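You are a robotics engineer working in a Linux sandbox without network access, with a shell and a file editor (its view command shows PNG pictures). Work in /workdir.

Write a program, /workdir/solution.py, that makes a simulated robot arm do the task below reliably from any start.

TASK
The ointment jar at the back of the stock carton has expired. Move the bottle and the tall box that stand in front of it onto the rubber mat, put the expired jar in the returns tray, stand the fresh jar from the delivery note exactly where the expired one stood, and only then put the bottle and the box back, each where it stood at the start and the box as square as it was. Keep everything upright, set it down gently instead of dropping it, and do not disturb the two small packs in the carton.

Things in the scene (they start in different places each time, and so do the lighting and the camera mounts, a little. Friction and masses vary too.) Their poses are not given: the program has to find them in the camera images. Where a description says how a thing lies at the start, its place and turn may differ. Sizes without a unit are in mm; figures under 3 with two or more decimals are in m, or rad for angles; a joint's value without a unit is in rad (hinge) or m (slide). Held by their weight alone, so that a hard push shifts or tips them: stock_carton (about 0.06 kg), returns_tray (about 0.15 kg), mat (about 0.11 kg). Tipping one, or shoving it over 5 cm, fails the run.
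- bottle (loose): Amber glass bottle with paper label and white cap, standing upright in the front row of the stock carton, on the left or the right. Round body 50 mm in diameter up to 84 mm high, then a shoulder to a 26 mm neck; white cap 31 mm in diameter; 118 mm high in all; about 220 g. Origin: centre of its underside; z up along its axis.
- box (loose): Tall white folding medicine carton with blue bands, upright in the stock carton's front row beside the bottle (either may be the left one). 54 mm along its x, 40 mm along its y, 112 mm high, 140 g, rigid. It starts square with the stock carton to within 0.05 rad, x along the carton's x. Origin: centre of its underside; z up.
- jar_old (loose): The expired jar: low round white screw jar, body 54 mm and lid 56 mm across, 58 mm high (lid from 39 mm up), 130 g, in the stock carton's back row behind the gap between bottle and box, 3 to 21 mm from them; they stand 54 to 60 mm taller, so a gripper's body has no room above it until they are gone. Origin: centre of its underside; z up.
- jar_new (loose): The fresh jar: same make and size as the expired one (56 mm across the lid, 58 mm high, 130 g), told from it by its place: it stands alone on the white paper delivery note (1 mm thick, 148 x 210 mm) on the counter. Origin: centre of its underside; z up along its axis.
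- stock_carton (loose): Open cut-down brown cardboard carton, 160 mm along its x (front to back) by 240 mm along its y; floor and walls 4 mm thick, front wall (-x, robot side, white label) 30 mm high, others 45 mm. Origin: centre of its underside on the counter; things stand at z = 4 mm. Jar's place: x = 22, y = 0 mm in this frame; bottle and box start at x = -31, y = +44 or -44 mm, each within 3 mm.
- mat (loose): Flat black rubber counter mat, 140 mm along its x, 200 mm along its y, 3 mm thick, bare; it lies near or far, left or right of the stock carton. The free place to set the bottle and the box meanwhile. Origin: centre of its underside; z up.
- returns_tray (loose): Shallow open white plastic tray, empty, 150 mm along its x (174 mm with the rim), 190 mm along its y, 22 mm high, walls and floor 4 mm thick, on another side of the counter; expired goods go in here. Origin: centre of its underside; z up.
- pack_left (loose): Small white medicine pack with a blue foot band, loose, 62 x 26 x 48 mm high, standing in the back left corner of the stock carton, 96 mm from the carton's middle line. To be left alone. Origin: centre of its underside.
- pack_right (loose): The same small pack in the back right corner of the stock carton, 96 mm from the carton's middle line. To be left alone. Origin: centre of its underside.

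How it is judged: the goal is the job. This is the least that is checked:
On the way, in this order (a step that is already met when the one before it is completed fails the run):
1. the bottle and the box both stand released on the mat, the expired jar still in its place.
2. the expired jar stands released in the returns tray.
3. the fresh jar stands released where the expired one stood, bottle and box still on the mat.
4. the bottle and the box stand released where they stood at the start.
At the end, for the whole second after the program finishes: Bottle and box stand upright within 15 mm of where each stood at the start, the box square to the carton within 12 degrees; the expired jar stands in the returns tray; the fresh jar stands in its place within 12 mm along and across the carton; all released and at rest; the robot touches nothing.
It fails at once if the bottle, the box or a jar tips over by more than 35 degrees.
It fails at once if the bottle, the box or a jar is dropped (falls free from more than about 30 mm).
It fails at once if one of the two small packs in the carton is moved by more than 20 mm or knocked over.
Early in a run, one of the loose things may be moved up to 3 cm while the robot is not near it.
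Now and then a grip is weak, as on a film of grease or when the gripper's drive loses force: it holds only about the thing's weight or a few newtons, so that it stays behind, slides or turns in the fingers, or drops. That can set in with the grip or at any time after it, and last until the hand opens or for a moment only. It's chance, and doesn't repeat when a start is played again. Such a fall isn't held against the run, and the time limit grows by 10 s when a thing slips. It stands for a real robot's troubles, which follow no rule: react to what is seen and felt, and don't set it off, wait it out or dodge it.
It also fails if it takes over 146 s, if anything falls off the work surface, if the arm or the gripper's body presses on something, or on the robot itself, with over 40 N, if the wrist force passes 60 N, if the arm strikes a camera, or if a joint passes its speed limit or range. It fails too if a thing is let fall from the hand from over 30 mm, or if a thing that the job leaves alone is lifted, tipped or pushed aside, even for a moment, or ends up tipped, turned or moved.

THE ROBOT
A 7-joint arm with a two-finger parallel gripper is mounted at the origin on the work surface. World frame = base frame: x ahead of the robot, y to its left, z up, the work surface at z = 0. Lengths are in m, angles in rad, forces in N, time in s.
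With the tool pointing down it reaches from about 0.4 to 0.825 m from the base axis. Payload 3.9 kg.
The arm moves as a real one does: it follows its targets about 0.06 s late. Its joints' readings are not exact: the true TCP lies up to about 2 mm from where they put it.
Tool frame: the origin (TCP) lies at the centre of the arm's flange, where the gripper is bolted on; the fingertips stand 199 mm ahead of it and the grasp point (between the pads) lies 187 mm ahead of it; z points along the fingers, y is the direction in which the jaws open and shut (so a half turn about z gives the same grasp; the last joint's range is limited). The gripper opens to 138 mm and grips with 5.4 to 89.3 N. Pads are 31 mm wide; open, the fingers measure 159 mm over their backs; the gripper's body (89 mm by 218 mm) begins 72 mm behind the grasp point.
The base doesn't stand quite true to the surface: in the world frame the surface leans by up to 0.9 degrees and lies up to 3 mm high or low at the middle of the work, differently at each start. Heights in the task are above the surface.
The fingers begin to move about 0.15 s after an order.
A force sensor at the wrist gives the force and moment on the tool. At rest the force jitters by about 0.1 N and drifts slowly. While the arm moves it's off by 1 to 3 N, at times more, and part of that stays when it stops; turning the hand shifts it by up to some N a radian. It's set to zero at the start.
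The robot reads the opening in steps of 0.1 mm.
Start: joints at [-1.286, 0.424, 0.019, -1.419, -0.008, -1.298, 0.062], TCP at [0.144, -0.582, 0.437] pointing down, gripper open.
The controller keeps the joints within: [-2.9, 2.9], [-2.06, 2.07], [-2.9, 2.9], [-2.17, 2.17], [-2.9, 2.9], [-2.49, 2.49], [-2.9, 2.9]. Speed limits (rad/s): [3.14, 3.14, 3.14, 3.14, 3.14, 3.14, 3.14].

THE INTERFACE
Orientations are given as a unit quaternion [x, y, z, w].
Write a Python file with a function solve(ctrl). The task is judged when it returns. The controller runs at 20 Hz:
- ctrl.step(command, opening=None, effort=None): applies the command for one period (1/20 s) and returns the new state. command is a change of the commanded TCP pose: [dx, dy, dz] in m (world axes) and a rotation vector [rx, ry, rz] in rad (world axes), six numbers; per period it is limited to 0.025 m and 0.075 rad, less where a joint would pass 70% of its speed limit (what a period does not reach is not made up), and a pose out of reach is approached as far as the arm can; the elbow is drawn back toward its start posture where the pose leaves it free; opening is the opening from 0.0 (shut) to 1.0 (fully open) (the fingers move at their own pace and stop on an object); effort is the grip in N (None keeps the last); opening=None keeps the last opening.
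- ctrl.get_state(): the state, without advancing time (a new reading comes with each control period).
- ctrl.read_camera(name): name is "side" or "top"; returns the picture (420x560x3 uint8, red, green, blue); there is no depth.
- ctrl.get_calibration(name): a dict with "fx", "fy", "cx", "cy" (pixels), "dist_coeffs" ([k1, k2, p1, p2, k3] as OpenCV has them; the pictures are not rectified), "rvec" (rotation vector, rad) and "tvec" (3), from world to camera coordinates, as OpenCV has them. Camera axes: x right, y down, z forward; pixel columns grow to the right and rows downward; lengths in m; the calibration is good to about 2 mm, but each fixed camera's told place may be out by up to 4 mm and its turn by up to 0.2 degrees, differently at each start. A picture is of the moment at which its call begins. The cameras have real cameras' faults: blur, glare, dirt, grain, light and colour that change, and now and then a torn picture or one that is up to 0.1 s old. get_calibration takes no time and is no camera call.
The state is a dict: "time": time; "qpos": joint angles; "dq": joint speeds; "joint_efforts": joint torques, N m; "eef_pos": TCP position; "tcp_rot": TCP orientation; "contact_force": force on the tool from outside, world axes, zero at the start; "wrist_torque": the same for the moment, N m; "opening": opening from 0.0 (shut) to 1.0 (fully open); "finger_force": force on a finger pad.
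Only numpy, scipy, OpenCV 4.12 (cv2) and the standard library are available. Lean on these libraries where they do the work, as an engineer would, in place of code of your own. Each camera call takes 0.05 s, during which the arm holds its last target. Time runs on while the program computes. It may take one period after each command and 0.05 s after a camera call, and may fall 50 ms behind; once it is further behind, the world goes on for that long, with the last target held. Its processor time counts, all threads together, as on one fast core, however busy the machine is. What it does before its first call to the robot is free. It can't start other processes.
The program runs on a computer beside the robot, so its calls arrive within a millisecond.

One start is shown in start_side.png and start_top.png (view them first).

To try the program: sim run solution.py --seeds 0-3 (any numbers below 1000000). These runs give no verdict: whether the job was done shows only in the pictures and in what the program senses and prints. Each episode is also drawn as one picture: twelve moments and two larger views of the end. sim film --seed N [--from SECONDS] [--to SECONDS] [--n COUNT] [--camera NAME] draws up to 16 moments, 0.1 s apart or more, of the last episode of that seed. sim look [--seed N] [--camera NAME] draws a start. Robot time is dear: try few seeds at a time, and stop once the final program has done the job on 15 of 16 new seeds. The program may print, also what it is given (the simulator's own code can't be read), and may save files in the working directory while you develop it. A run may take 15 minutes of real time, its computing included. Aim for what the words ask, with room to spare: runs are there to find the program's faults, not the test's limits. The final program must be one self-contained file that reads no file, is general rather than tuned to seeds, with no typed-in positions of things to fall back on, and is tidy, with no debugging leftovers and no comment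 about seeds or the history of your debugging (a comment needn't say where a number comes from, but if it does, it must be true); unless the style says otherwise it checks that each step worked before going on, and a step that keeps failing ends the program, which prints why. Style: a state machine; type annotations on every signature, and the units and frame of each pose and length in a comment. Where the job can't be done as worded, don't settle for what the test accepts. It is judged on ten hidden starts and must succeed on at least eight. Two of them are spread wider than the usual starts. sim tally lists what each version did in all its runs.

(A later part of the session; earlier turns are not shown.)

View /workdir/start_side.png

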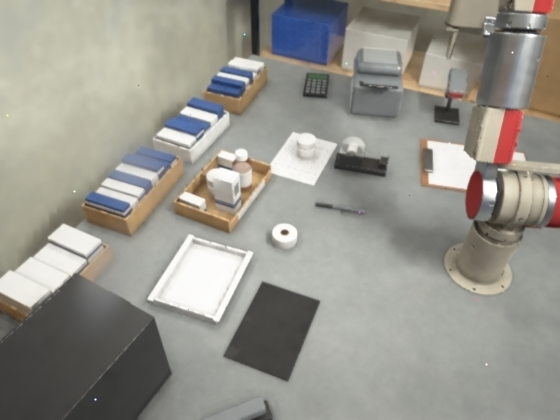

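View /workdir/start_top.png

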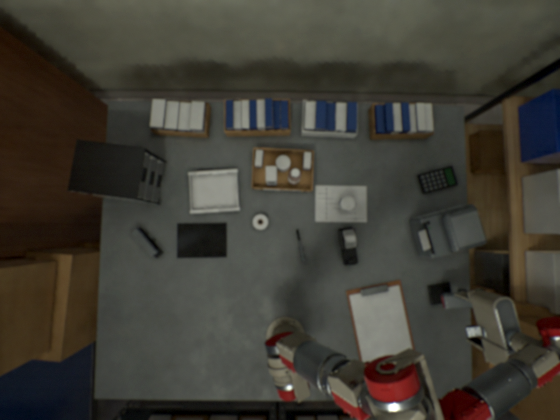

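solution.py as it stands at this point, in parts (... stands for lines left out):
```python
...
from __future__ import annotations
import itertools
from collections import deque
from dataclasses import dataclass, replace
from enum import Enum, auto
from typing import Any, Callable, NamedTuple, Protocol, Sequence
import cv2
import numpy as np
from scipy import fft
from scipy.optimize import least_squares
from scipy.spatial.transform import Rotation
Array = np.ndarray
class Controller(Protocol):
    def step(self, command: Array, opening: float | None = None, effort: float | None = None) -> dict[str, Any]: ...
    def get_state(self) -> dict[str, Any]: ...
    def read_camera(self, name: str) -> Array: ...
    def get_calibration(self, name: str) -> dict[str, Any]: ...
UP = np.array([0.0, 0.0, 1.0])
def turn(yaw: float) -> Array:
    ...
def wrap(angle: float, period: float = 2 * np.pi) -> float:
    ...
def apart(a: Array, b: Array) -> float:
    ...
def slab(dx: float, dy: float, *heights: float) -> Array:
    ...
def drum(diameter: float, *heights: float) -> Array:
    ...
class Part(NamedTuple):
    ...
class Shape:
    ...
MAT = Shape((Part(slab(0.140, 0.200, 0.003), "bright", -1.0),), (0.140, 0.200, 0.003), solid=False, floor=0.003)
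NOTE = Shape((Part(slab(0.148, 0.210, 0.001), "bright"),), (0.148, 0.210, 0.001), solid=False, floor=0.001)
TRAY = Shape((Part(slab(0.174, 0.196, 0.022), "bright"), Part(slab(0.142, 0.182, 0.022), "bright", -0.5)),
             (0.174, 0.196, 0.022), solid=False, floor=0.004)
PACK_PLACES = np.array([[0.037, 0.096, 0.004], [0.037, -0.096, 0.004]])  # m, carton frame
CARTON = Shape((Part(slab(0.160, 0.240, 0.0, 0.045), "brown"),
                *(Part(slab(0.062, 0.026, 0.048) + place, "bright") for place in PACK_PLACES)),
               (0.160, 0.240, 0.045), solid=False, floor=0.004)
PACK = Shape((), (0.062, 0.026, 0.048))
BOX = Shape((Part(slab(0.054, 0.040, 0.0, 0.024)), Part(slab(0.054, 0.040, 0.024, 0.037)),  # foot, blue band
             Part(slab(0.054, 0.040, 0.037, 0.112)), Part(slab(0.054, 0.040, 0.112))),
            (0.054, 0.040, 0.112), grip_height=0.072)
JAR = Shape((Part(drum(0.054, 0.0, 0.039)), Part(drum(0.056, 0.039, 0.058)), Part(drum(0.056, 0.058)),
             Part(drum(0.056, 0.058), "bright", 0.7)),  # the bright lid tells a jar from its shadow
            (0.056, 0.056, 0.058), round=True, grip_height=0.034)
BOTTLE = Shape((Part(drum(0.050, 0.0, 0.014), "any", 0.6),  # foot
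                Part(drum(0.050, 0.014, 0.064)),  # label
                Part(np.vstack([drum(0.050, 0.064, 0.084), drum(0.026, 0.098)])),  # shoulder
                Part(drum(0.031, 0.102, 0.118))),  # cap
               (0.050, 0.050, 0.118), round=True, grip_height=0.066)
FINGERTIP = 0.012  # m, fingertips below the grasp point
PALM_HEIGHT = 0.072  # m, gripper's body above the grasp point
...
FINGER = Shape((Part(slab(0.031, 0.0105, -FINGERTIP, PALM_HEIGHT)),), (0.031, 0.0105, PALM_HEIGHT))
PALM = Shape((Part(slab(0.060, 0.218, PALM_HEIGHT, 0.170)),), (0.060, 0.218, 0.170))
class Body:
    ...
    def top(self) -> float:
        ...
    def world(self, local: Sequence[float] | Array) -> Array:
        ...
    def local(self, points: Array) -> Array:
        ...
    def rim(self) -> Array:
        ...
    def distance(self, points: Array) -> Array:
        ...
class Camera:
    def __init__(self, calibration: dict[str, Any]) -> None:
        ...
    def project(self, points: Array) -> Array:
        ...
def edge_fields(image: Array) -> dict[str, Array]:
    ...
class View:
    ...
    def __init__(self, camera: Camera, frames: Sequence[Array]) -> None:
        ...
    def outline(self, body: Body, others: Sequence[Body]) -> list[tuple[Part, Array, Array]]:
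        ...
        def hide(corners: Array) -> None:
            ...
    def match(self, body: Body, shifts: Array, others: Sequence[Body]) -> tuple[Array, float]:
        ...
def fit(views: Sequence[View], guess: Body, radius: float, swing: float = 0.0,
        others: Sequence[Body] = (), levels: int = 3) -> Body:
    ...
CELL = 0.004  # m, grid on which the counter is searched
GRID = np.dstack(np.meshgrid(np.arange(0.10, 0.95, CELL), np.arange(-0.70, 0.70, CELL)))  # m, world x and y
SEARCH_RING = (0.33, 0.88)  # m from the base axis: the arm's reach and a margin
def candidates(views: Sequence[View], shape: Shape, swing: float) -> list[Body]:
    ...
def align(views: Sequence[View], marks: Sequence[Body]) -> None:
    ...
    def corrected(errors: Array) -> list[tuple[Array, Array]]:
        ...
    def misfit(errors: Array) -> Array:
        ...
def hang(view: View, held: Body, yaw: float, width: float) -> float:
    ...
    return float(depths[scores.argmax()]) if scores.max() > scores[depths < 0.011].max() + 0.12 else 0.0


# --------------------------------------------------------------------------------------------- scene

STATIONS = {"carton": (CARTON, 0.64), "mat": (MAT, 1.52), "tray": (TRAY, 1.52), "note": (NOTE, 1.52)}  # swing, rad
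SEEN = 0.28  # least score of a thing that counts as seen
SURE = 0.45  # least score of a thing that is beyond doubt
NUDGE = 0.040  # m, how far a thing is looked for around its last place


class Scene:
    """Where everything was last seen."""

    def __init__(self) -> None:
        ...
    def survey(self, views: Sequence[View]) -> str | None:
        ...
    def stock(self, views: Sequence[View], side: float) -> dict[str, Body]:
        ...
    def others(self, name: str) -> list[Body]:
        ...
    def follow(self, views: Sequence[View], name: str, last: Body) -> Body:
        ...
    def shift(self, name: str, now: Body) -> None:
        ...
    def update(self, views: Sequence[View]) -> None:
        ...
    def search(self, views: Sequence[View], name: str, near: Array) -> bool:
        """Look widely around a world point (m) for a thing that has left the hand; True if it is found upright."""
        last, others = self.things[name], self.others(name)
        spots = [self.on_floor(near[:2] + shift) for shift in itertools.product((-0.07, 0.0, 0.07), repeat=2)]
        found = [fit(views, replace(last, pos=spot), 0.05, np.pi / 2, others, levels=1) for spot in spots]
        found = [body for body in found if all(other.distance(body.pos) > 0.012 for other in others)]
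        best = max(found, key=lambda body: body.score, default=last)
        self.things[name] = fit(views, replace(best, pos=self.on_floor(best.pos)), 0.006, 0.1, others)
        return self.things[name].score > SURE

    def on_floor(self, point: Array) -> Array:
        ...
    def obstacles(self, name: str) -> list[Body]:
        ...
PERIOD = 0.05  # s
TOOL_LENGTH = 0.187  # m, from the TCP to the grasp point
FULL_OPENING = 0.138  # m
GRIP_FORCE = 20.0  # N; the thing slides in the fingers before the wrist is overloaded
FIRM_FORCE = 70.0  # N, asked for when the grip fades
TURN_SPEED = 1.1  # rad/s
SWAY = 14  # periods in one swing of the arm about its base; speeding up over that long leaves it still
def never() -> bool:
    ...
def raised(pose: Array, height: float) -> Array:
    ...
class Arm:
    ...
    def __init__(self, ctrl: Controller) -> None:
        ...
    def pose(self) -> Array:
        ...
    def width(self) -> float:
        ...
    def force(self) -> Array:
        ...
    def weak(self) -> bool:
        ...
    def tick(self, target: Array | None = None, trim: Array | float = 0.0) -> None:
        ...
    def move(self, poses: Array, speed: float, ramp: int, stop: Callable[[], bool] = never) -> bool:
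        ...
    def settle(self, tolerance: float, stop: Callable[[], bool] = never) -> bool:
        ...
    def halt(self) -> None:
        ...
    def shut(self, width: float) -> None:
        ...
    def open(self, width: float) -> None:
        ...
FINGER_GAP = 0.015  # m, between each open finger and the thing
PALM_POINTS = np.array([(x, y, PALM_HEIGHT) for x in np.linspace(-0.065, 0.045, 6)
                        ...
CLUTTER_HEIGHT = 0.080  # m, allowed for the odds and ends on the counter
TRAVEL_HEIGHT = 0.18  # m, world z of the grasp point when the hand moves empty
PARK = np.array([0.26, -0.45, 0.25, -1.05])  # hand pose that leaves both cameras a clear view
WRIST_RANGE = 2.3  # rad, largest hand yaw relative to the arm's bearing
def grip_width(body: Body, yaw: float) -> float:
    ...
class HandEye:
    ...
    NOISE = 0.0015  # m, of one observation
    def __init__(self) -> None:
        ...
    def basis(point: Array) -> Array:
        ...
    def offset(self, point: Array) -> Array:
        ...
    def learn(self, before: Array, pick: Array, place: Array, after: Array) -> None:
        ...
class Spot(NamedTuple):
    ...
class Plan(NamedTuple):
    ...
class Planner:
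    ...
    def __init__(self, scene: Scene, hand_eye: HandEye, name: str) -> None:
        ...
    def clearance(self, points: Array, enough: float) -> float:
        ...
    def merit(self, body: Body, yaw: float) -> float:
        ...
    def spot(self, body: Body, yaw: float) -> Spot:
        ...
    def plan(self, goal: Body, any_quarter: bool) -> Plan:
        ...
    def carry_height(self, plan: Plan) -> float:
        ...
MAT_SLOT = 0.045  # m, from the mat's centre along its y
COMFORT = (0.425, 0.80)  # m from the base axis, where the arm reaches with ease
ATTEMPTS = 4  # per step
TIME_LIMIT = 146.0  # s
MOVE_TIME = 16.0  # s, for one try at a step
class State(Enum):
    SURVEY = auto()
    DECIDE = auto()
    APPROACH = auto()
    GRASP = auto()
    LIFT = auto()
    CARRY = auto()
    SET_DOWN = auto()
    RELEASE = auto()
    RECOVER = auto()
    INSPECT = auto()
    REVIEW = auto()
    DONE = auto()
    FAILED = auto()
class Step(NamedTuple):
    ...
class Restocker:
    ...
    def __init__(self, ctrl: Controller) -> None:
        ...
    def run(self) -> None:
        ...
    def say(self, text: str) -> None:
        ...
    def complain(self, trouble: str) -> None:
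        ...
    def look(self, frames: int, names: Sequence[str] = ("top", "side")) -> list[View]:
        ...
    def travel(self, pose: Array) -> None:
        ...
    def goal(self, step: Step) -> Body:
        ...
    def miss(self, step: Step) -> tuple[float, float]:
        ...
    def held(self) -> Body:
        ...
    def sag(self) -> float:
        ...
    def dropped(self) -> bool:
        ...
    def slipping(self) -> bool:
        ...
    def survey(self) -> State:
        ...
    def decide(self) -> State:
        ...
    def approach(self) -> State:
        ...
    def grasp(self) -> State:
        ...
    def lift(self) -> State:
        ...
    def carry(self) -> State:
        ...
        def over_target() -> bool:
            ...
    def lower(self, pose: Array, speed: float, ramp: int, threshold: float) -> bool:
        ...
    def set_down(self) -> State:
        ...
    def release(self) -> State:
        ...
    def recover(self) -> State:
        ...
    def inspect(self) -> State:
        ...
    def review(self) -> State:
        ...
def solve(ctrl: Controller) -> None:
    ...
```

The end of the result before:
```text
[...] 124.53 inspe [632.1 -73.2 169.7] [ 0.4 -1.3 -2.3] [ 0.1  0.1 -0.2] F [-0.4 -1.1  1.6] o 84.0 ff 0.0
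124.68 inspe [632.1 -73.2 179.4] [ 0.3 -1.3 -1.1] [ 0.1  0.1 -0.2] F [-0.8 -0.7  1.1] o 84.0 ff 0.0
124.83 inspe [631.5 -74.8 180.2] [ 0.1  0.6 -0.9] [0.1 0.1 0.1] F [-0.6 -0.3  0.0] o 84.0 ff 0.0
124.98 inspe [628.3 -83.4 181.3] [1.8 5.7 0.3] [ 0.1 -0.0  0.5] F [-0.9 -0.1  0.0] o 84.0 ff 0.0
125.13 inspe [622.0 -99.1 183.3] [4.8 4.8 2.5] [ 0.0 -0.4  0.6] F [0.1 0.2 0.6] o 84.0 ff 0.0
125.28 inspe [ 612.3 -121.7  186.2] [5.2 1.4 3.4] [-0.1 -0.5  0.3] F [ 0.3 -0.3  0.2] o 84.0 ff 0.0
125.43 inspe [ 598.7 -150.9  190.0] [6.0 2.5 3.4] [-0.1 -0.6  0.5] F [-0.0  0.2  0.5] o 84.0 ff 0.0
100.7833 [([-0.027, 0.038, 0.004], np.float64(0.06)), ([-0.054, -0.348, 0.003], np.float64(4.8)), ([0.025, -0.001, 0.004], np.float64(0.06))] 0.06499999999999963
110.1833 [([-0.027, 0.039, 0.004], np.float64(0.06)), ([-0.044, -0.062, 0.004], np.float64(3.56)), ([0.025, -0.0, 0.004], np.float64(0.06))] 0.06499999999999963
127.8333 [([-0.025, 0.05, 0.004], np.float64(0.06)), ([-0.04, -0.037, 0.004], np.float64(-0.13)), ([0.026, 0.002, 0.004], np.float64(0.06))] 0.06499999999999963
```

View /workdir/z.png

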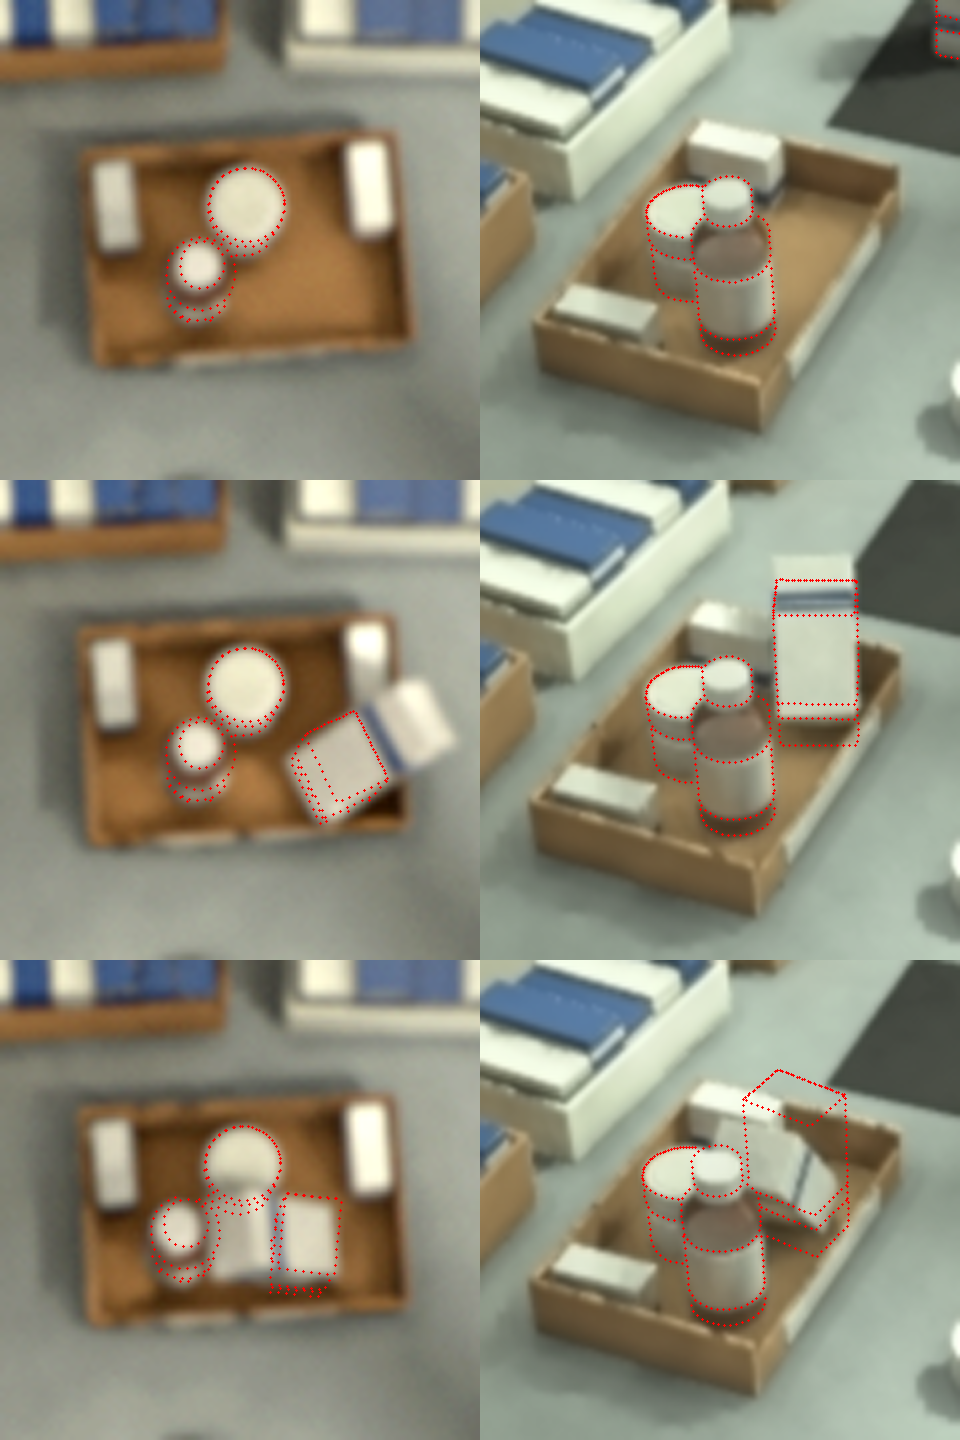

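```bash
cd /workdir; python3 - <<'E'
import re
s=open('solution.py').read()
def rep(a,b):
    global s
    assert s.count(a)==1,a
    s=s.replace(a,b)
rep("SURE = 0.45  # least score of a thing that is beyond doubt","SURE = 0.38  # least score of a thing that counts as clearly seen")
rep("return self.things[name].score > SURE","return self.things[name].score > (SEEN if last.shape is JAR else SURE)")
open('solution.py','w').write(s)
w=open('inj_a.py').read()
w=re.sub(r"FAULTS=.*\n","FAULTS=[['jar_new','carton','carry',2,6,False],['box','carton','carry',0,6,False]]\n",w,1)
open('inj_d.py','w').write(w)
E
sim run inj_d.py --seeds 113; cat solution.py
```

```text
seed 113: ran (100.5 s, 4.55 s of it while the program computed)
  peaks (forces smoothed over 0.04 s; joint_speed as a share of its limit): {'wrist_N': 9.79, 'joint_speed': 0.51}
  printed:
      19.7 s  bottle is in place (mat), 4 mm from its goal
      34.0 s  box is in place (mat), 2 mm from its goal
      48.3 s  jar_old is in place (tray), 3 mm from its goal
    INJECT ['jar_new', 'carton', 'carry', 2, 6, True] 54.68 [ 0.601  0.285  0.135 -1.529]
      55.3 s  jar_new slipped out of the hand
      66.4 s  no firm grip on jar_new: 26 mm, 18 N
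      78.3 s  the fingers met something on the way down to jar_new
      99.1 s  jar_new stands 12 mm and 0 degrees off
      99.1 s  giving up: jar_new stands 12 mm and 0 degrees off
    log 85683_26492
seed 113 drawn, picture: /workdir/pics/film_65_113.png
1 run
"""Swap the expired ointment jar in the stock carton for the fresh one.

Lengths are in m, angles in rad, forces in N and times in s. Positions are in the world (robot base)
frame unless a comment names another; a yaw is a turn about the world's z axis. A thing's own frame has
its origin at the centre of its underside, z up. Things are found by fitting their known outlines to
the edges in both cameras' pictures, and a state machine moves them one at a time.
"""
from __future__ import annotations

import itertools
from collections import deque
from dataclasses import dataclass, replace
from enum import Enum, auto
from typing import Any, Callable, NamedTuple, Protocol, Sequence

import cv2
import numpy as np
from scipy import fft
from scipy.optimize import least_squares
from scipy.spatial.transform import Rotation

Array = np.ndarray


class Controller(Protocol):
    def step(self, command: Array, opening: float | None = None, effort: float | None = None) -> dict[str, Any]: ...
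    def get_state(self) -> dict[str, Any]: ...
    def read_camera(self, name: str) -> Array: ...
    def get_calibration(self, name: str) -> dict[str, Any]: ...


# ------------------------------------------------------------------------------------------ geometry

UP = np.array([0.0, 0.0, 1.0])


def turn(yaw: float) -> Array:
    """Rotation matrix of a yaw (rad)."""
    c, s = np.cos(yaw), np.sin(yaw)
    return np.array([[c, -s, 0.0], [s, c, 0.0], [0.0, 0.0, 1.0]])


def wrap(angle: float, period: float = 2 * np.pi) -> float:
    """The equivalent angle (rad) nearest to zero."""
    return (angle + period / 2) % period - period / 2


def apart(a: Array, b: Array) -> float:
    """Horizontal distance (m) between two points of one frame."""
    return float(np.hypot(a[0] - b[0], a[1] - b[1]))


def slab(dx: float, dy: float, *heights: float) -> Array:
    """Corners of a dx by dy rectangle at each height (m, thing's frame)."""
    return np.array([(sx * dx / 2, sy * dy / 2, z) for z in heights for sx in (-1, 1) for sy in (-1, 1)])


def drum(diameter: float, *heights: float) -> Array:
    """Points around a circle at each height (m, thing's frame)."""
    angles = np.linspace(0, 2 * np.pi, 24, endpoint=False)
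    return np.array([(diameter / 2 * np.cos(a), diameter / 2 * np.sin(a), z) for z in heights for a in angles])


class Part(NamedTuple):
    """A convex piece whose outline shows in a picture."""
    corners: Array  # m, thing's frame
    cue: str = "any"  # what the outline is: "any" edge, or one with a "bright" or a "brown" inside
    weight: float = 1.0  # negative turns the cue round


@dataclass(frozen=True, eq=False)
class Shape:
    parts: tuple[Part, ...]  # later parts hide earlier ones
    size: tuple[float, float, float]  # m, along the thing's x, y and z
    round: bool = False
    solid: bool = True  # hides what is behind it
    floor: float = 0.0  # m, height at which things stand on or in it
    grip_height: float = 0.0  # m, height of the grasp point over its underside


MAT = Shape((Part(slab(0.140, 0.200, 0.003), "bright", -1.0),), (0.140, 0.200, 0.003), solid=False, floor=0.003)
NOTE = Shape((Part(slab(0.148, 0.210, 0.001), "bright"),), (0.148, 0.210, 0.001), solid=False, floor=0.001)
TRAY = Shape((Part(slab(0.174, 0.196, 0.022), "bright"), Part(slab(0.142, 0.182, 0.022), "bright", -0.5)),
             (0.174, 0.196, 0.022), solid=False, floor=0.004)
PACK_PLACES = np.array([[0.037, 0.096, 0.004], [0.037, -0.096, 0.004]])  # m, carton frame
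CARTON = Shape((Part(slab(0.160, 0.240, 0.0, 0.045), "brown"),
                *(Part(slab(0.062, 0.026, 0.048) + place, "bright") for place in PACK_PLACES)),
               (0.160, 0.240, 0.045), solid=False, floor=0.004)
PACK = Shape((), (0.062, 0.026, 0.048))
BOX = Shape((Part(slab(0.054, 0.040, 0.0, 0.024)), Part(slab(0.054, 0.040, 0.024, 0.037)),  # foot, blue band
             Part(slab(0.054, 0.040, 0.037, 0.112)), Part(slab(0.054, 0.040, 0.112))),
            (0.054, 0.040, 0.112), grip_height=0.072)
JAR = Shape((Part(drum(0.054, 0.0, 0.039)), Part(drum(0.056, 0.039, 0.058)), Part(drum(0.056, 0.058)),
             Part(drum(0.056, 0.058), "bright", 0.7)),  # the bright lid tells a jar from its shadow
            (0.056, 0.056, 0.058), round=True, grip_height=0.034)
BOTTLE = Shape((Part(drum(0.050, 0.0, 0.014), "any", 0.6),  # foot
                Part(drum(0.050, 0.014, 0.064)),  # label
                Part(np.vstack([drum(0.050, 0.064, 0.084), drum(0.026, 0.098)])),  # shoulder
                Part(drum(0.031, 0.102, 0.118))),  # cap
               (0.050, 0.050, 0.118), round=True, grip_height=0.066)
FINGERTIP = 0.012  # m, fingertips below the grasp point
PALM_HEIGHT = 0.072  # m, gripper's body above the grasp point
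# The gripper's pieces have their origins level with the grasp point.
FINGER = Shape((Part(slab(0.031, 0.0105, -FINGERTIP, PALM_HEIGHT)),), (0.031, 0.0105, PALM_HEIGHT))
PALM = Shape((Part(slab(0.060, 0.218, PALM_HEIGHT, 0.170)),), (0.060, 0.218, 0.170))


@dataclass(frozen=True, eq=False)
class Body:
    """An upright thing at a place."""
    shape: Shape
    pos: Array  # m, world frame, centre of its underside
    yaw: float = 0.0  # rad, world frame
    score: float = 0.0  # how well its outline met the pictures' edges: 0 for chance, about 1 at best

    @property
    def top(self) -> float:
        """Height of its top (m, world frame)."""
        return self.pos[2] + self.shape.size[2]

    def world(self, local: Sequence[float] | Array) -> Array:
        """Points (m) from its own frame into the world frame."""
        return np.asarray(local) @ turn(self.yaw).T + self.pos

    def local(self, points: Array) -> Array:
        """Points (m) from the world frame into its own frame."""
        return (points - self.pos) @ turn(self.yaw)

    def rim(self) -> Array:
        """Points (m, world frame) around the edge of its underside."""
        dx, dy, _ = self.shape.size
        if self.shape.round:
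            return self.world(drum(dx, 0.0))
        return self.world(np.vstack([slab(dx, dy, 0.0), slab(dx, 0.0, 0.0), slab(0.0, dy, 0.0)]))

    def distance(self, points: Array) -> Array:
        """Horizontal distance (m) of world points from its footprint, negative inside."""
        flat = self.local(points)[..., :2]
        if self.shape.round:
            return np.linalg.norm(flat, axis=-1) - self.shape.size[0] / 2
        over = np.abs(flat) - np.array(self.shape.size[:2]) / 2
        return np.linalg.norm(np.maximum(over, 0), axis=-1) + np.minimum(over.max(axis=-1), 0)


# -------------------------------------------------------------------------------------------- vision

class Camera:
    def __init__(self, calibration: dict[str, Any]) -> None:
        self.fx, self.fy, self.cx, self.cy = (float(calibration[key]) for key in ("fx", "fy", "cx", "cy"))  # px
        self.distortion = [float(k) for k in calibration["dist_coeffs"]]
        self.rot = cv2.Rodrigues(np.asarray(calibration["rvec"], float))[0]  # world axes to camera axes
        self.pos = -self.rot.T @ np.asarray(calibration["tvec"], float)  # m, world frame

    def project(self, points: Array) -> Array:
        """Pixels of world points (m); as cv2.projectPoints, without the cost of its Jacobians."""
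        seen = (points - self.pos).astype(np.float32) @ self.rot.T.astype(np.float32)
        x, y = seen[..., 0] / seen[..., 2], seen[..., 1] / seen[..., 2]
        k1, k2, p1, p2, k3 = self.distortion
        r2 = x * x + y * y
        gain = 1 + r2 * (k1 + r2 * (k2 + r2 * k3)) + 2 * p1 * y + 2 * p2 * x
        return np.stack([(x * gain + p2 * r2) * self.fx + self.cx, (y * gain + p1 * r2) * self.fy + self.cy], -1)


def edge_fields(image: Array) -> dict[str, Array]:
    """Per cue, a gradient image scaled by the local contrast, so that faint and strong edges count alike.

    The "any" field holds the doubled angle, which is the same for both senses of an edge.
    """
    smooth = cv2.GaussianBlur(image, (0, 0), 0.6)
    luma = cv2.transform(smooth, np.array([[0.3, 0.4, 0.3]], np.float32))
    brown = cv2.GaussianBlur((smooth[..., 0] - smooth[..., 2]) / (luma + 0.15 * float(luma.mean())), (0, 0), 0.7)
    fields = {}
    for cue, plane, noise_factor in (("bright", luma, 1.0), ("brown", brown, 3.0)):
        gx, gy = cv2.Scharr(plane, -1, 1, 0), cv2.Scharr(plane, -1, 0, 1)
        size = cv2.magnitude(gx, gy) + 1e-6
        noise = noise_factor * float(np.median(size[::4, ::4]))
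        gain = 1 / (cv2.GaussianBlur(size, (0, 0), 3) + noise + 0.3 * size)
        fields[cue] = cv2.merge([gx * gain, gy * gain])
        if cue == "bright":
            fields["any"] = cv2.merge([(gx * gx - gy * gy) * gain / size, 2 * gx * gy * gain / size])
    return fields


class View:
    """What one camera shows, from three or more frames of a still scene."""

    def __init__(self, camera: Camera, frames: Sequence[Array]) -> None:
        stack = np.array(frames, np.float32)
        levels = stack[:, ::4, ::4].mean(axis=(1, 2), keepdims=True) + 1e-3
        stack *= levels.mean(axis=0) / levels
        self.camera = camera
        # Leaving out each pixel's extremes removes a torn or stale frame.
        self.image = (stack.sum(axis=0) - stack.max(axis=0) - stack.min(axis=0)) / (len(stack) - 2)
        self.fields = edge_fields(self.image)
        # An edge that is missing where the picture is blown out tells little against a pose.
        darkest = cv2.erode(cv2.cvtColor(self.image, cv2.COLOR_RGB2GRAY), np.ones((5, 5), np.uint8))
        self.trust = np.where(darkest > 245, 0.35, 1.0).astype(np.float32)

    def outline(self, body: Body, others: Sequence[Body]) -> list[tuple[Part, Array, Array]]:
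        """Per part, the visible points of its outline (m, world frame) and the edge expected at each."""
        camera = self.camera
        cover = np.zeros(self.image.shape[:2], np.uint8)

        def hide(corners: Array) -> None:
            cv2.fillConvexPoly(cover, np.rint(cv2.convexHull(camera.project(corners))).astype(np.int32), 1)

        for other in others:
            if not body.shape.solid or apart(other.pos, camera.pos) <= apart(body.pos, camera.pos):
                for part in other.shape.parts:
                    hide(other.world(part.corners))
        pieces = []
        for part in reversed(body.shape.parts):
            corners = body.world(part.corners)
            ring = corners[cv2.convexHull(camera.project(corners), returnPoints=False)[:, 0]]
            ring = np.vstack([ring, ring[:1]])
            sides = np.diff(camera.project(ring), axis=0)  # px
            arc = np.r_[0, np.cumsum(np.linalg.norm(sides, axis=1))]
            at = np.arange(0.5, arc[-1], 1.5 if body.shape.solid else 3.0)
            points = np.column_stack([np.interp(at, arc, axis) for axis in ring.T])
            along = sides[np.searchsorted(arc, at) - 1]
            inward = np.arctan2(along[:, 0], -along[:, 1]) * (2 if part.cue == "any" else 1)
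            expected = part.weight * np.column_stack([np.cos(inward), np.sin(inward)]).astype(np.float32)
            shown = cv2.remap(cover, camera.project(points[None]), None, cv2.INTER_NEAREST, borderValue=1)[0] == 0
            if shown.any():
                pieces.append((part, points[shown], expected[shown]))
            if body.shape.solid and np.ptp(part.corners[:, 2]) > 0:
                hide(corners)
        return pieces

    def match(self, body: Body, shifts: Array, others: Sequence[Body]) -> tuple[Array, float]:
        """Summed edge agreement of the body at each shift (m, world axes), and the weight of that sum."""
        total, weight = np.zeros(len(shifts)), 0.0
        for part, points, expected in self.outline(body, others):
            pixels = self.camera.project(points + shifts[:, None])
            found = cv2.remap(self.fields[part.cue], pixels, None, cv2.INTER_LINEAR)
            total += found.reshape(len(shifts), -1) @ expected.ravel()
            trust = cv2.remap(self.trust, self.camera.project(points[None]), None, cv2.INTER_NEAREST)
            weight += float(trust.sum()) * abs(part.weight)
        return total, weight


def fit(views: Sequence[View], guess: Body, radius: float, swing: float = 0.0,
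        others: Sequence[Body] = (), levels: int = 3) -> Body:
    """The best pose within radius (m) and swing (rad) of the guess, on ever finer grids."""
    best = guess
    step = 0.003  # m
    for _ in range(levels):
        yaw_step = 2 * step / max(guess.shape.size[:2])  # rad
        turns = 0 if guess.shape.round else int(np.ceil(swing / yaw_step))
        ticks = np.arange(-np.ceil(radius / step), np.ceil(radius / step) + 1) * step
        shifts = np.array([(x, y, 0.0) for x in ticks for y in ticks if np.hypot(x, y) < radius + step])
        tried = []
        for yaw in best.yaw + np.arange(-turns, turns + 1) * yaw_step:
            totals, weights = zip(*(view.match(replace(best, yaw=yaw), shifts, others) for view in views))
            scores = sum(totals) / max(sum(weights), 1.0)
            tried.append(Body(best.shape, best.pos + shifts[scores.argmax()], yaw, float(scores.max())))
        best = max(tried, key=lambda body: body.score)
        radius, swing, step = step, min(swing, 0.39 * yaw_step), 0.4 * step
    return best


CELL = 0.004  # m, grid on which the counter is searched
GRID = np.dstack(np.meshgrid(np.arange(0.10, 0.95, CELL), np.arange(-0.70, 0.70, CELL)))  # m, world x and y
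SEARCH_RING = (0.33, 0.88)  # m from the base axis: the arm's reach and a margin


def candidates(views: Sequence[View], shape: Shape, swing: float) -> list[Body]:
    """The likeliest poses of a low rectangular thing anywhere in reach, turned by up to swing (rad).

    The view that shows it better counts for more, as glare can hide it from the other altogether.
    """
    rows, columns = GRID.shape[:2]
    plane = np.dstack([GRID, np.full((rows, columns), shape.size[2])])
    fields = [edge_fields(cv2.remap(view.image, view.camera.project(plane), None, cv2.INTER_LINEAR,
                                    borderMode=cv2.BORDER_REPLICATE)) for view in views]
    half = int(np.hypot(*shape.size[:2]) / 2 / CELL) + 4
< truncated lines 292-697 >
... option[0])))
        return Plan(self.spot(body, pick), self.spot(goal, place), grip_width(body, pick))

    def carry_height(self, plan: Plan) -> float:
        """World z (m) of the grasp point at which the held thing clears all that is under its way."""
        way = np.linspace(plan.source.body.pos, plan.target.body.pos, 60)
        tops = [other.top for other in self.obstacles if other.distance(way).min() < 0.052]
        return max([CLUTTER_HEIGHT, *tops]) + 0.02 + self.body.shape.grip_height


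# ------------------------------------------------------------------------------------- state machine

MAT_SLOT = 0.045  # m, from the mat's centre along its y
COMFORT = (0.425, 0.80)  # m from the base axis, where the arm reaches with ease
ATTEMPTS = 4  # per step
TIME_LIMIT = 146.0  # s
MOVE_TIME = 16.0  # s, for one try at a step


class State(Enum):
    SURVEY = auto()
    DECIDE = auto()
    APPROACH = auto()
    GRASP = auto()
    LIFT = auto()
    CARRY = auto()
    SET_DOWN = auto()
    RELEASE = auto()
    RECOVER = auto()
    INSPECT = auto()
    REVIEW = auto()
    DONE = auto()
    FAILED = auto()


class Step(NamedTuple):
    thing: str
    station: str
    goal: Body  # m and rad, station frame
    aim: float  # m; a thing further off its goal is set again if there is time
    limit: float  # m; a thing further off its goal is not in place


class Restocker:
    """Works through the steps. Each state has a method of its name, which returns the next state."""

    def __init__(self, ctrl: Controller) -> None:
        self.ctrl = ctrl
        self.arm = Arm(ctrl)
        self.cameras: dict[str, Camera] = {}
        self.scene = Scene()
        self.hand_eye = HandEye()
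        self.steps: deque[Step] = deque()
        self.finished: dict[str, Step] = {}  # the last step done for each thing
        self.attempts = 0  # at the current step
        self.trouble = ""  # what last went wrong
        self.planner: Planner
        self.plan: Plan
        self.bumps = 0  # times the held thing has met something short of the floor
        self.grips: list[Array] = []  # hand poses at the grip and the release of a move without trouble

    def run(self) -> None:
        state = State.SURVEY
        while state not in (State.DONE, State.FAILED):
            state = getattr(self, state.name.lower())()
        self.say("job done" if state is State.DONE else f"giving up: {self.trouble}")

    def say(self, text: str) -> None:
        print(f"{self.ctrl.get_state()['time']:6.1f} s  {text}")

    def complain(self, trouble: str) -> None:
        self.trouble = trouble
        self.grips = []
        self.say(trouble)

    def look(self, frames: int, names: Sequence[str] = ("top", "side")) -> list[View]:
        shots = [[self.ctrl.read_camera(name) for name in names] for _ in range(frames)]
        return [View(self.cameras[name], pictures) for name, pictures in zip(names, zip(*shots))]

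    def travel(self, pose: Array) -> None:
        """Take the empty hand up and then around the base to a hand pose."""
        if self.arm.target[2] < TRAVEL_HEIGHT - 0.001:
            self.arm.move(raised(self.arm.target, TRAVEL_HEIGHT), 0.22, 8)
        ends = np.array([self.arm.target, pose])
        polar = np.column_stack([np.hypot(ends[:, 0], ends[:, 1]), np.arctan2(ends[:, 1], ends[:, 0]), ends[:, 2:]])
        radii, bearings, heights, yaws = np.linspace(*polar, 12)[1:].T
        self.arm.move(np.column_stack([radii * np.cos(bearings), radii * np.sin(bearings), heights, yaws]), 0.47, SWAY)

    def goal(self, step: Step) -> Body:
        """Where a step's thing is to stand; outside the carton this gives way a little to the arm's reach."""
        station = self.scene.stations[step.station]
        pos = station.world(step.goal.pos)
        if step.station != "carton":
            radius = np.hypot(pos[0], pos[1])
            pos[0] += np.clip((np.clip(radius, *COMFORT) - radius) * radius / pos[0], -0.025, 0.025)
        return Body(step.goal.shape, pos, station.yaw + step.goal.yaw)

    def miss(self, step: Step) -> tuple[float, float]:
        """How far (m) a step's thing stands from its goal, and how far (rad) it is turned where that matters."""
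        body, goal = self.scene.things[step.thing], self.goal(step)
        square = body.shape is BOX and step.station == "carton"
        return apart(body.pos, goal.pos), abs(wrap(body.yaw - goal.yaw, np.pi)) if square else 0.0

    def held(self) -> Body:
        """Where the thing in the hand is if it has not slid."""
        source, pose = self.plan.source, self.arm.pose
        pos = pose[:3] + self.hand_eye.offset(pose) - UP * source.body.shape.grip_height
        return Body(source.body.shape, pos, source.body.yaw + pose[3] - source.hand[3])

    def sag(self) -> float:
        """How far (m) the thing has slid down in the fingers, as the side camera shows it."""
        return hang(self.look(3, ["side"])[0], self.held(), self.arm.pose[3], self.arm.width)

    def dropped(self) -> bool:
        return self.arm.width < 0.020

    def slipping(self) -> bool:
        return abs(self.arm.width - self.plan.width) > 0.004 or self.arm.weak

    def survey(self) -> State:
        """Find everything and lay out the steps."""
        self.cameras = {name: Camera(self.ctrl.get_calibration(name)) for name in ("top", "side")}
        missing = self.scene.survey(self.look(5))
        if missing:
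            self.complain(f"cannot see {missing}")
            self.attempts += 1
            return State.SURVEY if self.attempts < ATTEMPTS else State.FAILED
        things, homes, mat = self.scene.things, self.scene.homes, self.scene.stations["mat"]
        # The one nearer the mat goes first and to the far slot, so that neither passes over the other.
        first, second = sorted(("bottle", "box"), key=lambda name: apart(things[name].pos, mat.pos))
        far = np.copysign(MAT_SLOT, -mat.local(self.scene.stations["carton"].pos)[1])  # m, mat frame
        self.steps.extend([
            Step(first, "mat", Body(things[first].shape, np.array([0.0, far, MAT.floor])), 0.018, 0.022),
            Step(second, "mat", Body(things[second].shape, np.array([0.0, -far, MAT.floor])), 0.018, 0.022),
            Step("jar_old", "tray", Body(JAR, UP * TRAY.floor), 0.035, 0.040),
            Step("jar_new", "carton", homes["jar_old"], 0.006, 0.010),
            Step(second, "carton", homes[second], 0.008, 0.013),
            Step(first, "carton", homes[first], 0.008, 0.013)])
        self.attempts = 0
        return State.DECIDE

    def decide(self) -> State:
        """Tick off the current step if the cameras show it done; otherwise plan a try at it."""
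        step = self.steps[0]
        miss, skew = self.miss(step)
        fussy = self.attempts < 3 and self.ctrl.get_state()["time"] + MOVE_TIME * len(self.steps) < TIME_LIMIT
        if miss < (step.aim if fussy else step.limit) and skew < (0.12 if fussy else 0.18):
            seen = self.scene.things[step.thing].score > SEEN
            self.say(f"{step.thing} is in place ({step.station}), "
                     + (f"{miss * 1000:.0f} mm from its goal" if seen else "by touch only: it does not show clearly"))
            self.finished[step.thing] = self.steps.popleft()
            self.attempts = 0
            return State.DECIDE if self.steps else State.REVIEW
        if self.attempts and miss < 0.05:
            self.complain(f"{step.thing} stands {miss * 1000:.0f} mm and {np.degrees(skew):.0f} degrees off")
        if self.attempts == ATTEMPTS:
            return State.FAILED
        self.attempts += 1
        self.planner = Planner(self.scene, self.hand_eye, step.thing)
        self.plan = self.planner.plan(self.goal(step), step.station == "mat")
        return State.APPROACH

    def approach(self) -> State:
        """Hover over the thing and check that it is still there."""
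        name, source = self.steps[0].thing, self.plan.source
        self.arm.jaws = self.plan.width + 2 * FINGER_GAP
        self.travel(raised(source.hand, TRAVEL_HEIGHT))
        now = self.scene.follow(self.look(3, ["side"]), name, source.body)
        if self.attempts == 1 and now.score > SEEN and apart(now.pos, source.body.pos) > 0.010:
            self.complain(f"{name} has moved")
            return State.INSPECT
        if not self.arm.settle(0.005):
            self.complain(f"the hand does not get to {name}")
            return State.INSPECT
        return State.GRASP

    def grasp(self) -> State:
        name, arm = self.steps[0].thing, self.arm
        free = arm.force[2]
        if not arm.move(self.plan.source.hand, 0.12, 5, lambda: arm.force[2] - free > 7.0):
            arm.halt()
            self.complain(f"the fingers met something on the way down to {name}")
            return State.INSPECT
        arm.settle(0.004)
        arm.shut(self.plan.width)
        if self.slipping():
            self.complain(f"no firm grip on {name}: {arm.width * 1000:.0f} mm, {arm.state['finger_force']:.0f} N")
            arm.open(self.plan.width + 2 * FINGER_GAP)
            return State.INSPECT
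        self.grips, self.bumps = [arm.pose], 0
        # What the hand is off along its pads now, it must be off at the other end too.
        source, target = self.plan.source, self.plan.target
        along = (arm.pose - source.hand)[:3] @ turn(source.hand[3])[:, 0]  # m
        hand = target.hand + np.r_[along * turn(target.hand[3])[:, 0], 0.0]
        self.plan = self.plan._replace(target=target._replace(hand=hand))
        return State.LIFT

    def lift(self) -> State:
        """Raise the thing to carrying height; if it slips meanwhile, it goes back where it stood."""
        source = self.plan.source
        clear = source.hand + source.sidestep
        way = [raised(clear, clear[2] + 0.015), raised(clear, self.planner.carry_height(self.plan))]
        if self.arm.move(np.array(way), 0.16, 5, self.slipping) and (self.attempts > 2 or self.sag() == 0.0):
            return State.CARRY
        self.complain(f"{self.steps[0].thing} is slipping")
        self.plan = self.plan._replace(target=source)
        return State.RECOVER if self.dropped() else State.SET_DOWN

    def carry(self) -> State:
        """Take the thing over its goal, and follow the mat if that has been moved since the last look."""
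        def over_target() -> bool:
            pose = raised(self.plan.target.hand + self.plan.target.sidestep, self.arm.target[2])
            return self.arm.move(pose, 0.28, SWAY, self.dropped)

        if over_target() and self.steps[0].station == "mat" and self.plan.target is not self.plan.source:
            last = self.scene.stations["mat"]
            now = self.scene.follow(self.look(3, ["side"]), "mat", last)
            if now.score > SURE and apart(now.pos, last.pos) > 0.005:
                self.scene.shift("mat", now)
                target = self.plan.target
                self.plan = self.plan._replace(
                    target=self.planner.spot(replace(target.body, pos=self.goal(self.steps[0]).pos), target.hand[3]))
                over_target()
        return State.RECOVER if self.dropped() else State.SET_DOWN

    def lower(self, pose: Array, speed: float, ramp: int, threshold: float) -> bool:
        """Go down to a hand pose; True if the wrist's load eased by threshold (N) on the way."""
        arm = self.arm
        hanging = arm.force[2]
        stopped = self.dropped() or not arm.move(
            pose, speed, ramp, lambda: self.dropped() or arm.force[2] - hanging > threshold)
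        if stopped:
            arm.halt()
        return stopped

    def set_down(self) -> State:
        """Lower the thing until the wrist feels the floor."""
        name, arm, target = self.steps[0].thing, self.arm, self.plan.target
        floor = target.hand[2] + self.sag()  # m, world z of the grasp point at touch-down
        arm.settle(0.005, self.slipping)
        way = [raised(target.hand + target.sidestep, min(floor + 0.028, arm.target[2])),
               raised(target.hand, min(floor + 0.012, arm.target[2]))]
        if not self.lower(np.array(way), 0.09, 5, 5.0):
            arm.settle(0.003, self.slipping)
            self.lower(raised(target.hand, target.hand[2] - 0.014), 0.022, 1, 2.5)
        if self.dropped():
            return State.RECOVER
        early = arm.pose[2] - target.hand[2]  # m
        if self.slipping():
            self.complain(f"{name} was set down with a loose grip")
            return State.RELEASE
        if early < 0.013:
            return State.RELEASE
        self.complain(f"{name} touched down {early * 1000:.0f} mm early")
        nothing_under = self.planner.clearance(self.held().rim(), 0.012) == 0.012
        if target is self.plan.source or nothing_under or early - self.sag() < 0.015:
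            return State.RELEASE
        # It may stand on a neighbour: try once more, and then take it back.
        self.bumps += 1
        if self.bumps == 1:
            arm.move(raised(arm.target, arm.target[2] + 0.020), 0.1, 5)
            return State.SET_DOWN
        arm.move(raised(arm.target, self.planner.carry_height(self.plan) + min(early, 0.05)), 0.16, 5)
        self.plan = self.plan._replace(target=self.plan.source)
        return State.CARRY

    def release(self) -> State:
        self.grips.append(self.arm.pose)
        self.arm.open(self.plan.width + 2 * FINGER_GAP)
        self.scene.things[self.steps[0].thing] = self.plan.target.body
        return State.INSPECT

    def recover(self) -> State:
        """Find a thing that has left the hand."""
        name = self.steps[0].thing
        self.complain(f"{name} slipped out of the hand")
        near = self.arm.pose
        self.travel(PARK)
        for _ in range(ATTEMPTS):
            views = self.look(5)
            if self.scene.search(views, name, near):
                self.scene.update(views)
                return State.DECIDE
        self.complain(f"{name} fell and is not to be seen standing upright")
        return State.FAILED

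    def inspect(self) -> State:
        """Get out of the cameras' way and see where everything stands."""
        self.travel(PARK)
        self.scene.update(self.look(4))
        body = self.scene.things[self.steps[0].thing]
        if len(self.grips) == 2 and body.score > SURE:
            self.hand_eye.learn(self.plan.source.body.pos, *self.grips, body.pos)
        self.grips = []
        return State.DECIDE

    def review(self) -> State:
        """Make sure that the later steps have not undone the earlier ones."""
        for name, step in self.finished.items():
            miss, _ = self.miss(step)
            if miss > step.limit:
                self.complain(f"{name} has been pushed to {miss * 1000:.0f} mm from its place")
                return State.FAILED
        return State.DONE


def solve(ctrl: Controller) -> None:
    cv2.setNumThreads(1)
    Restocker(ctrl).run()
<stdin>:11: DeprecationWarning: 'count' is passed as positional argument
```

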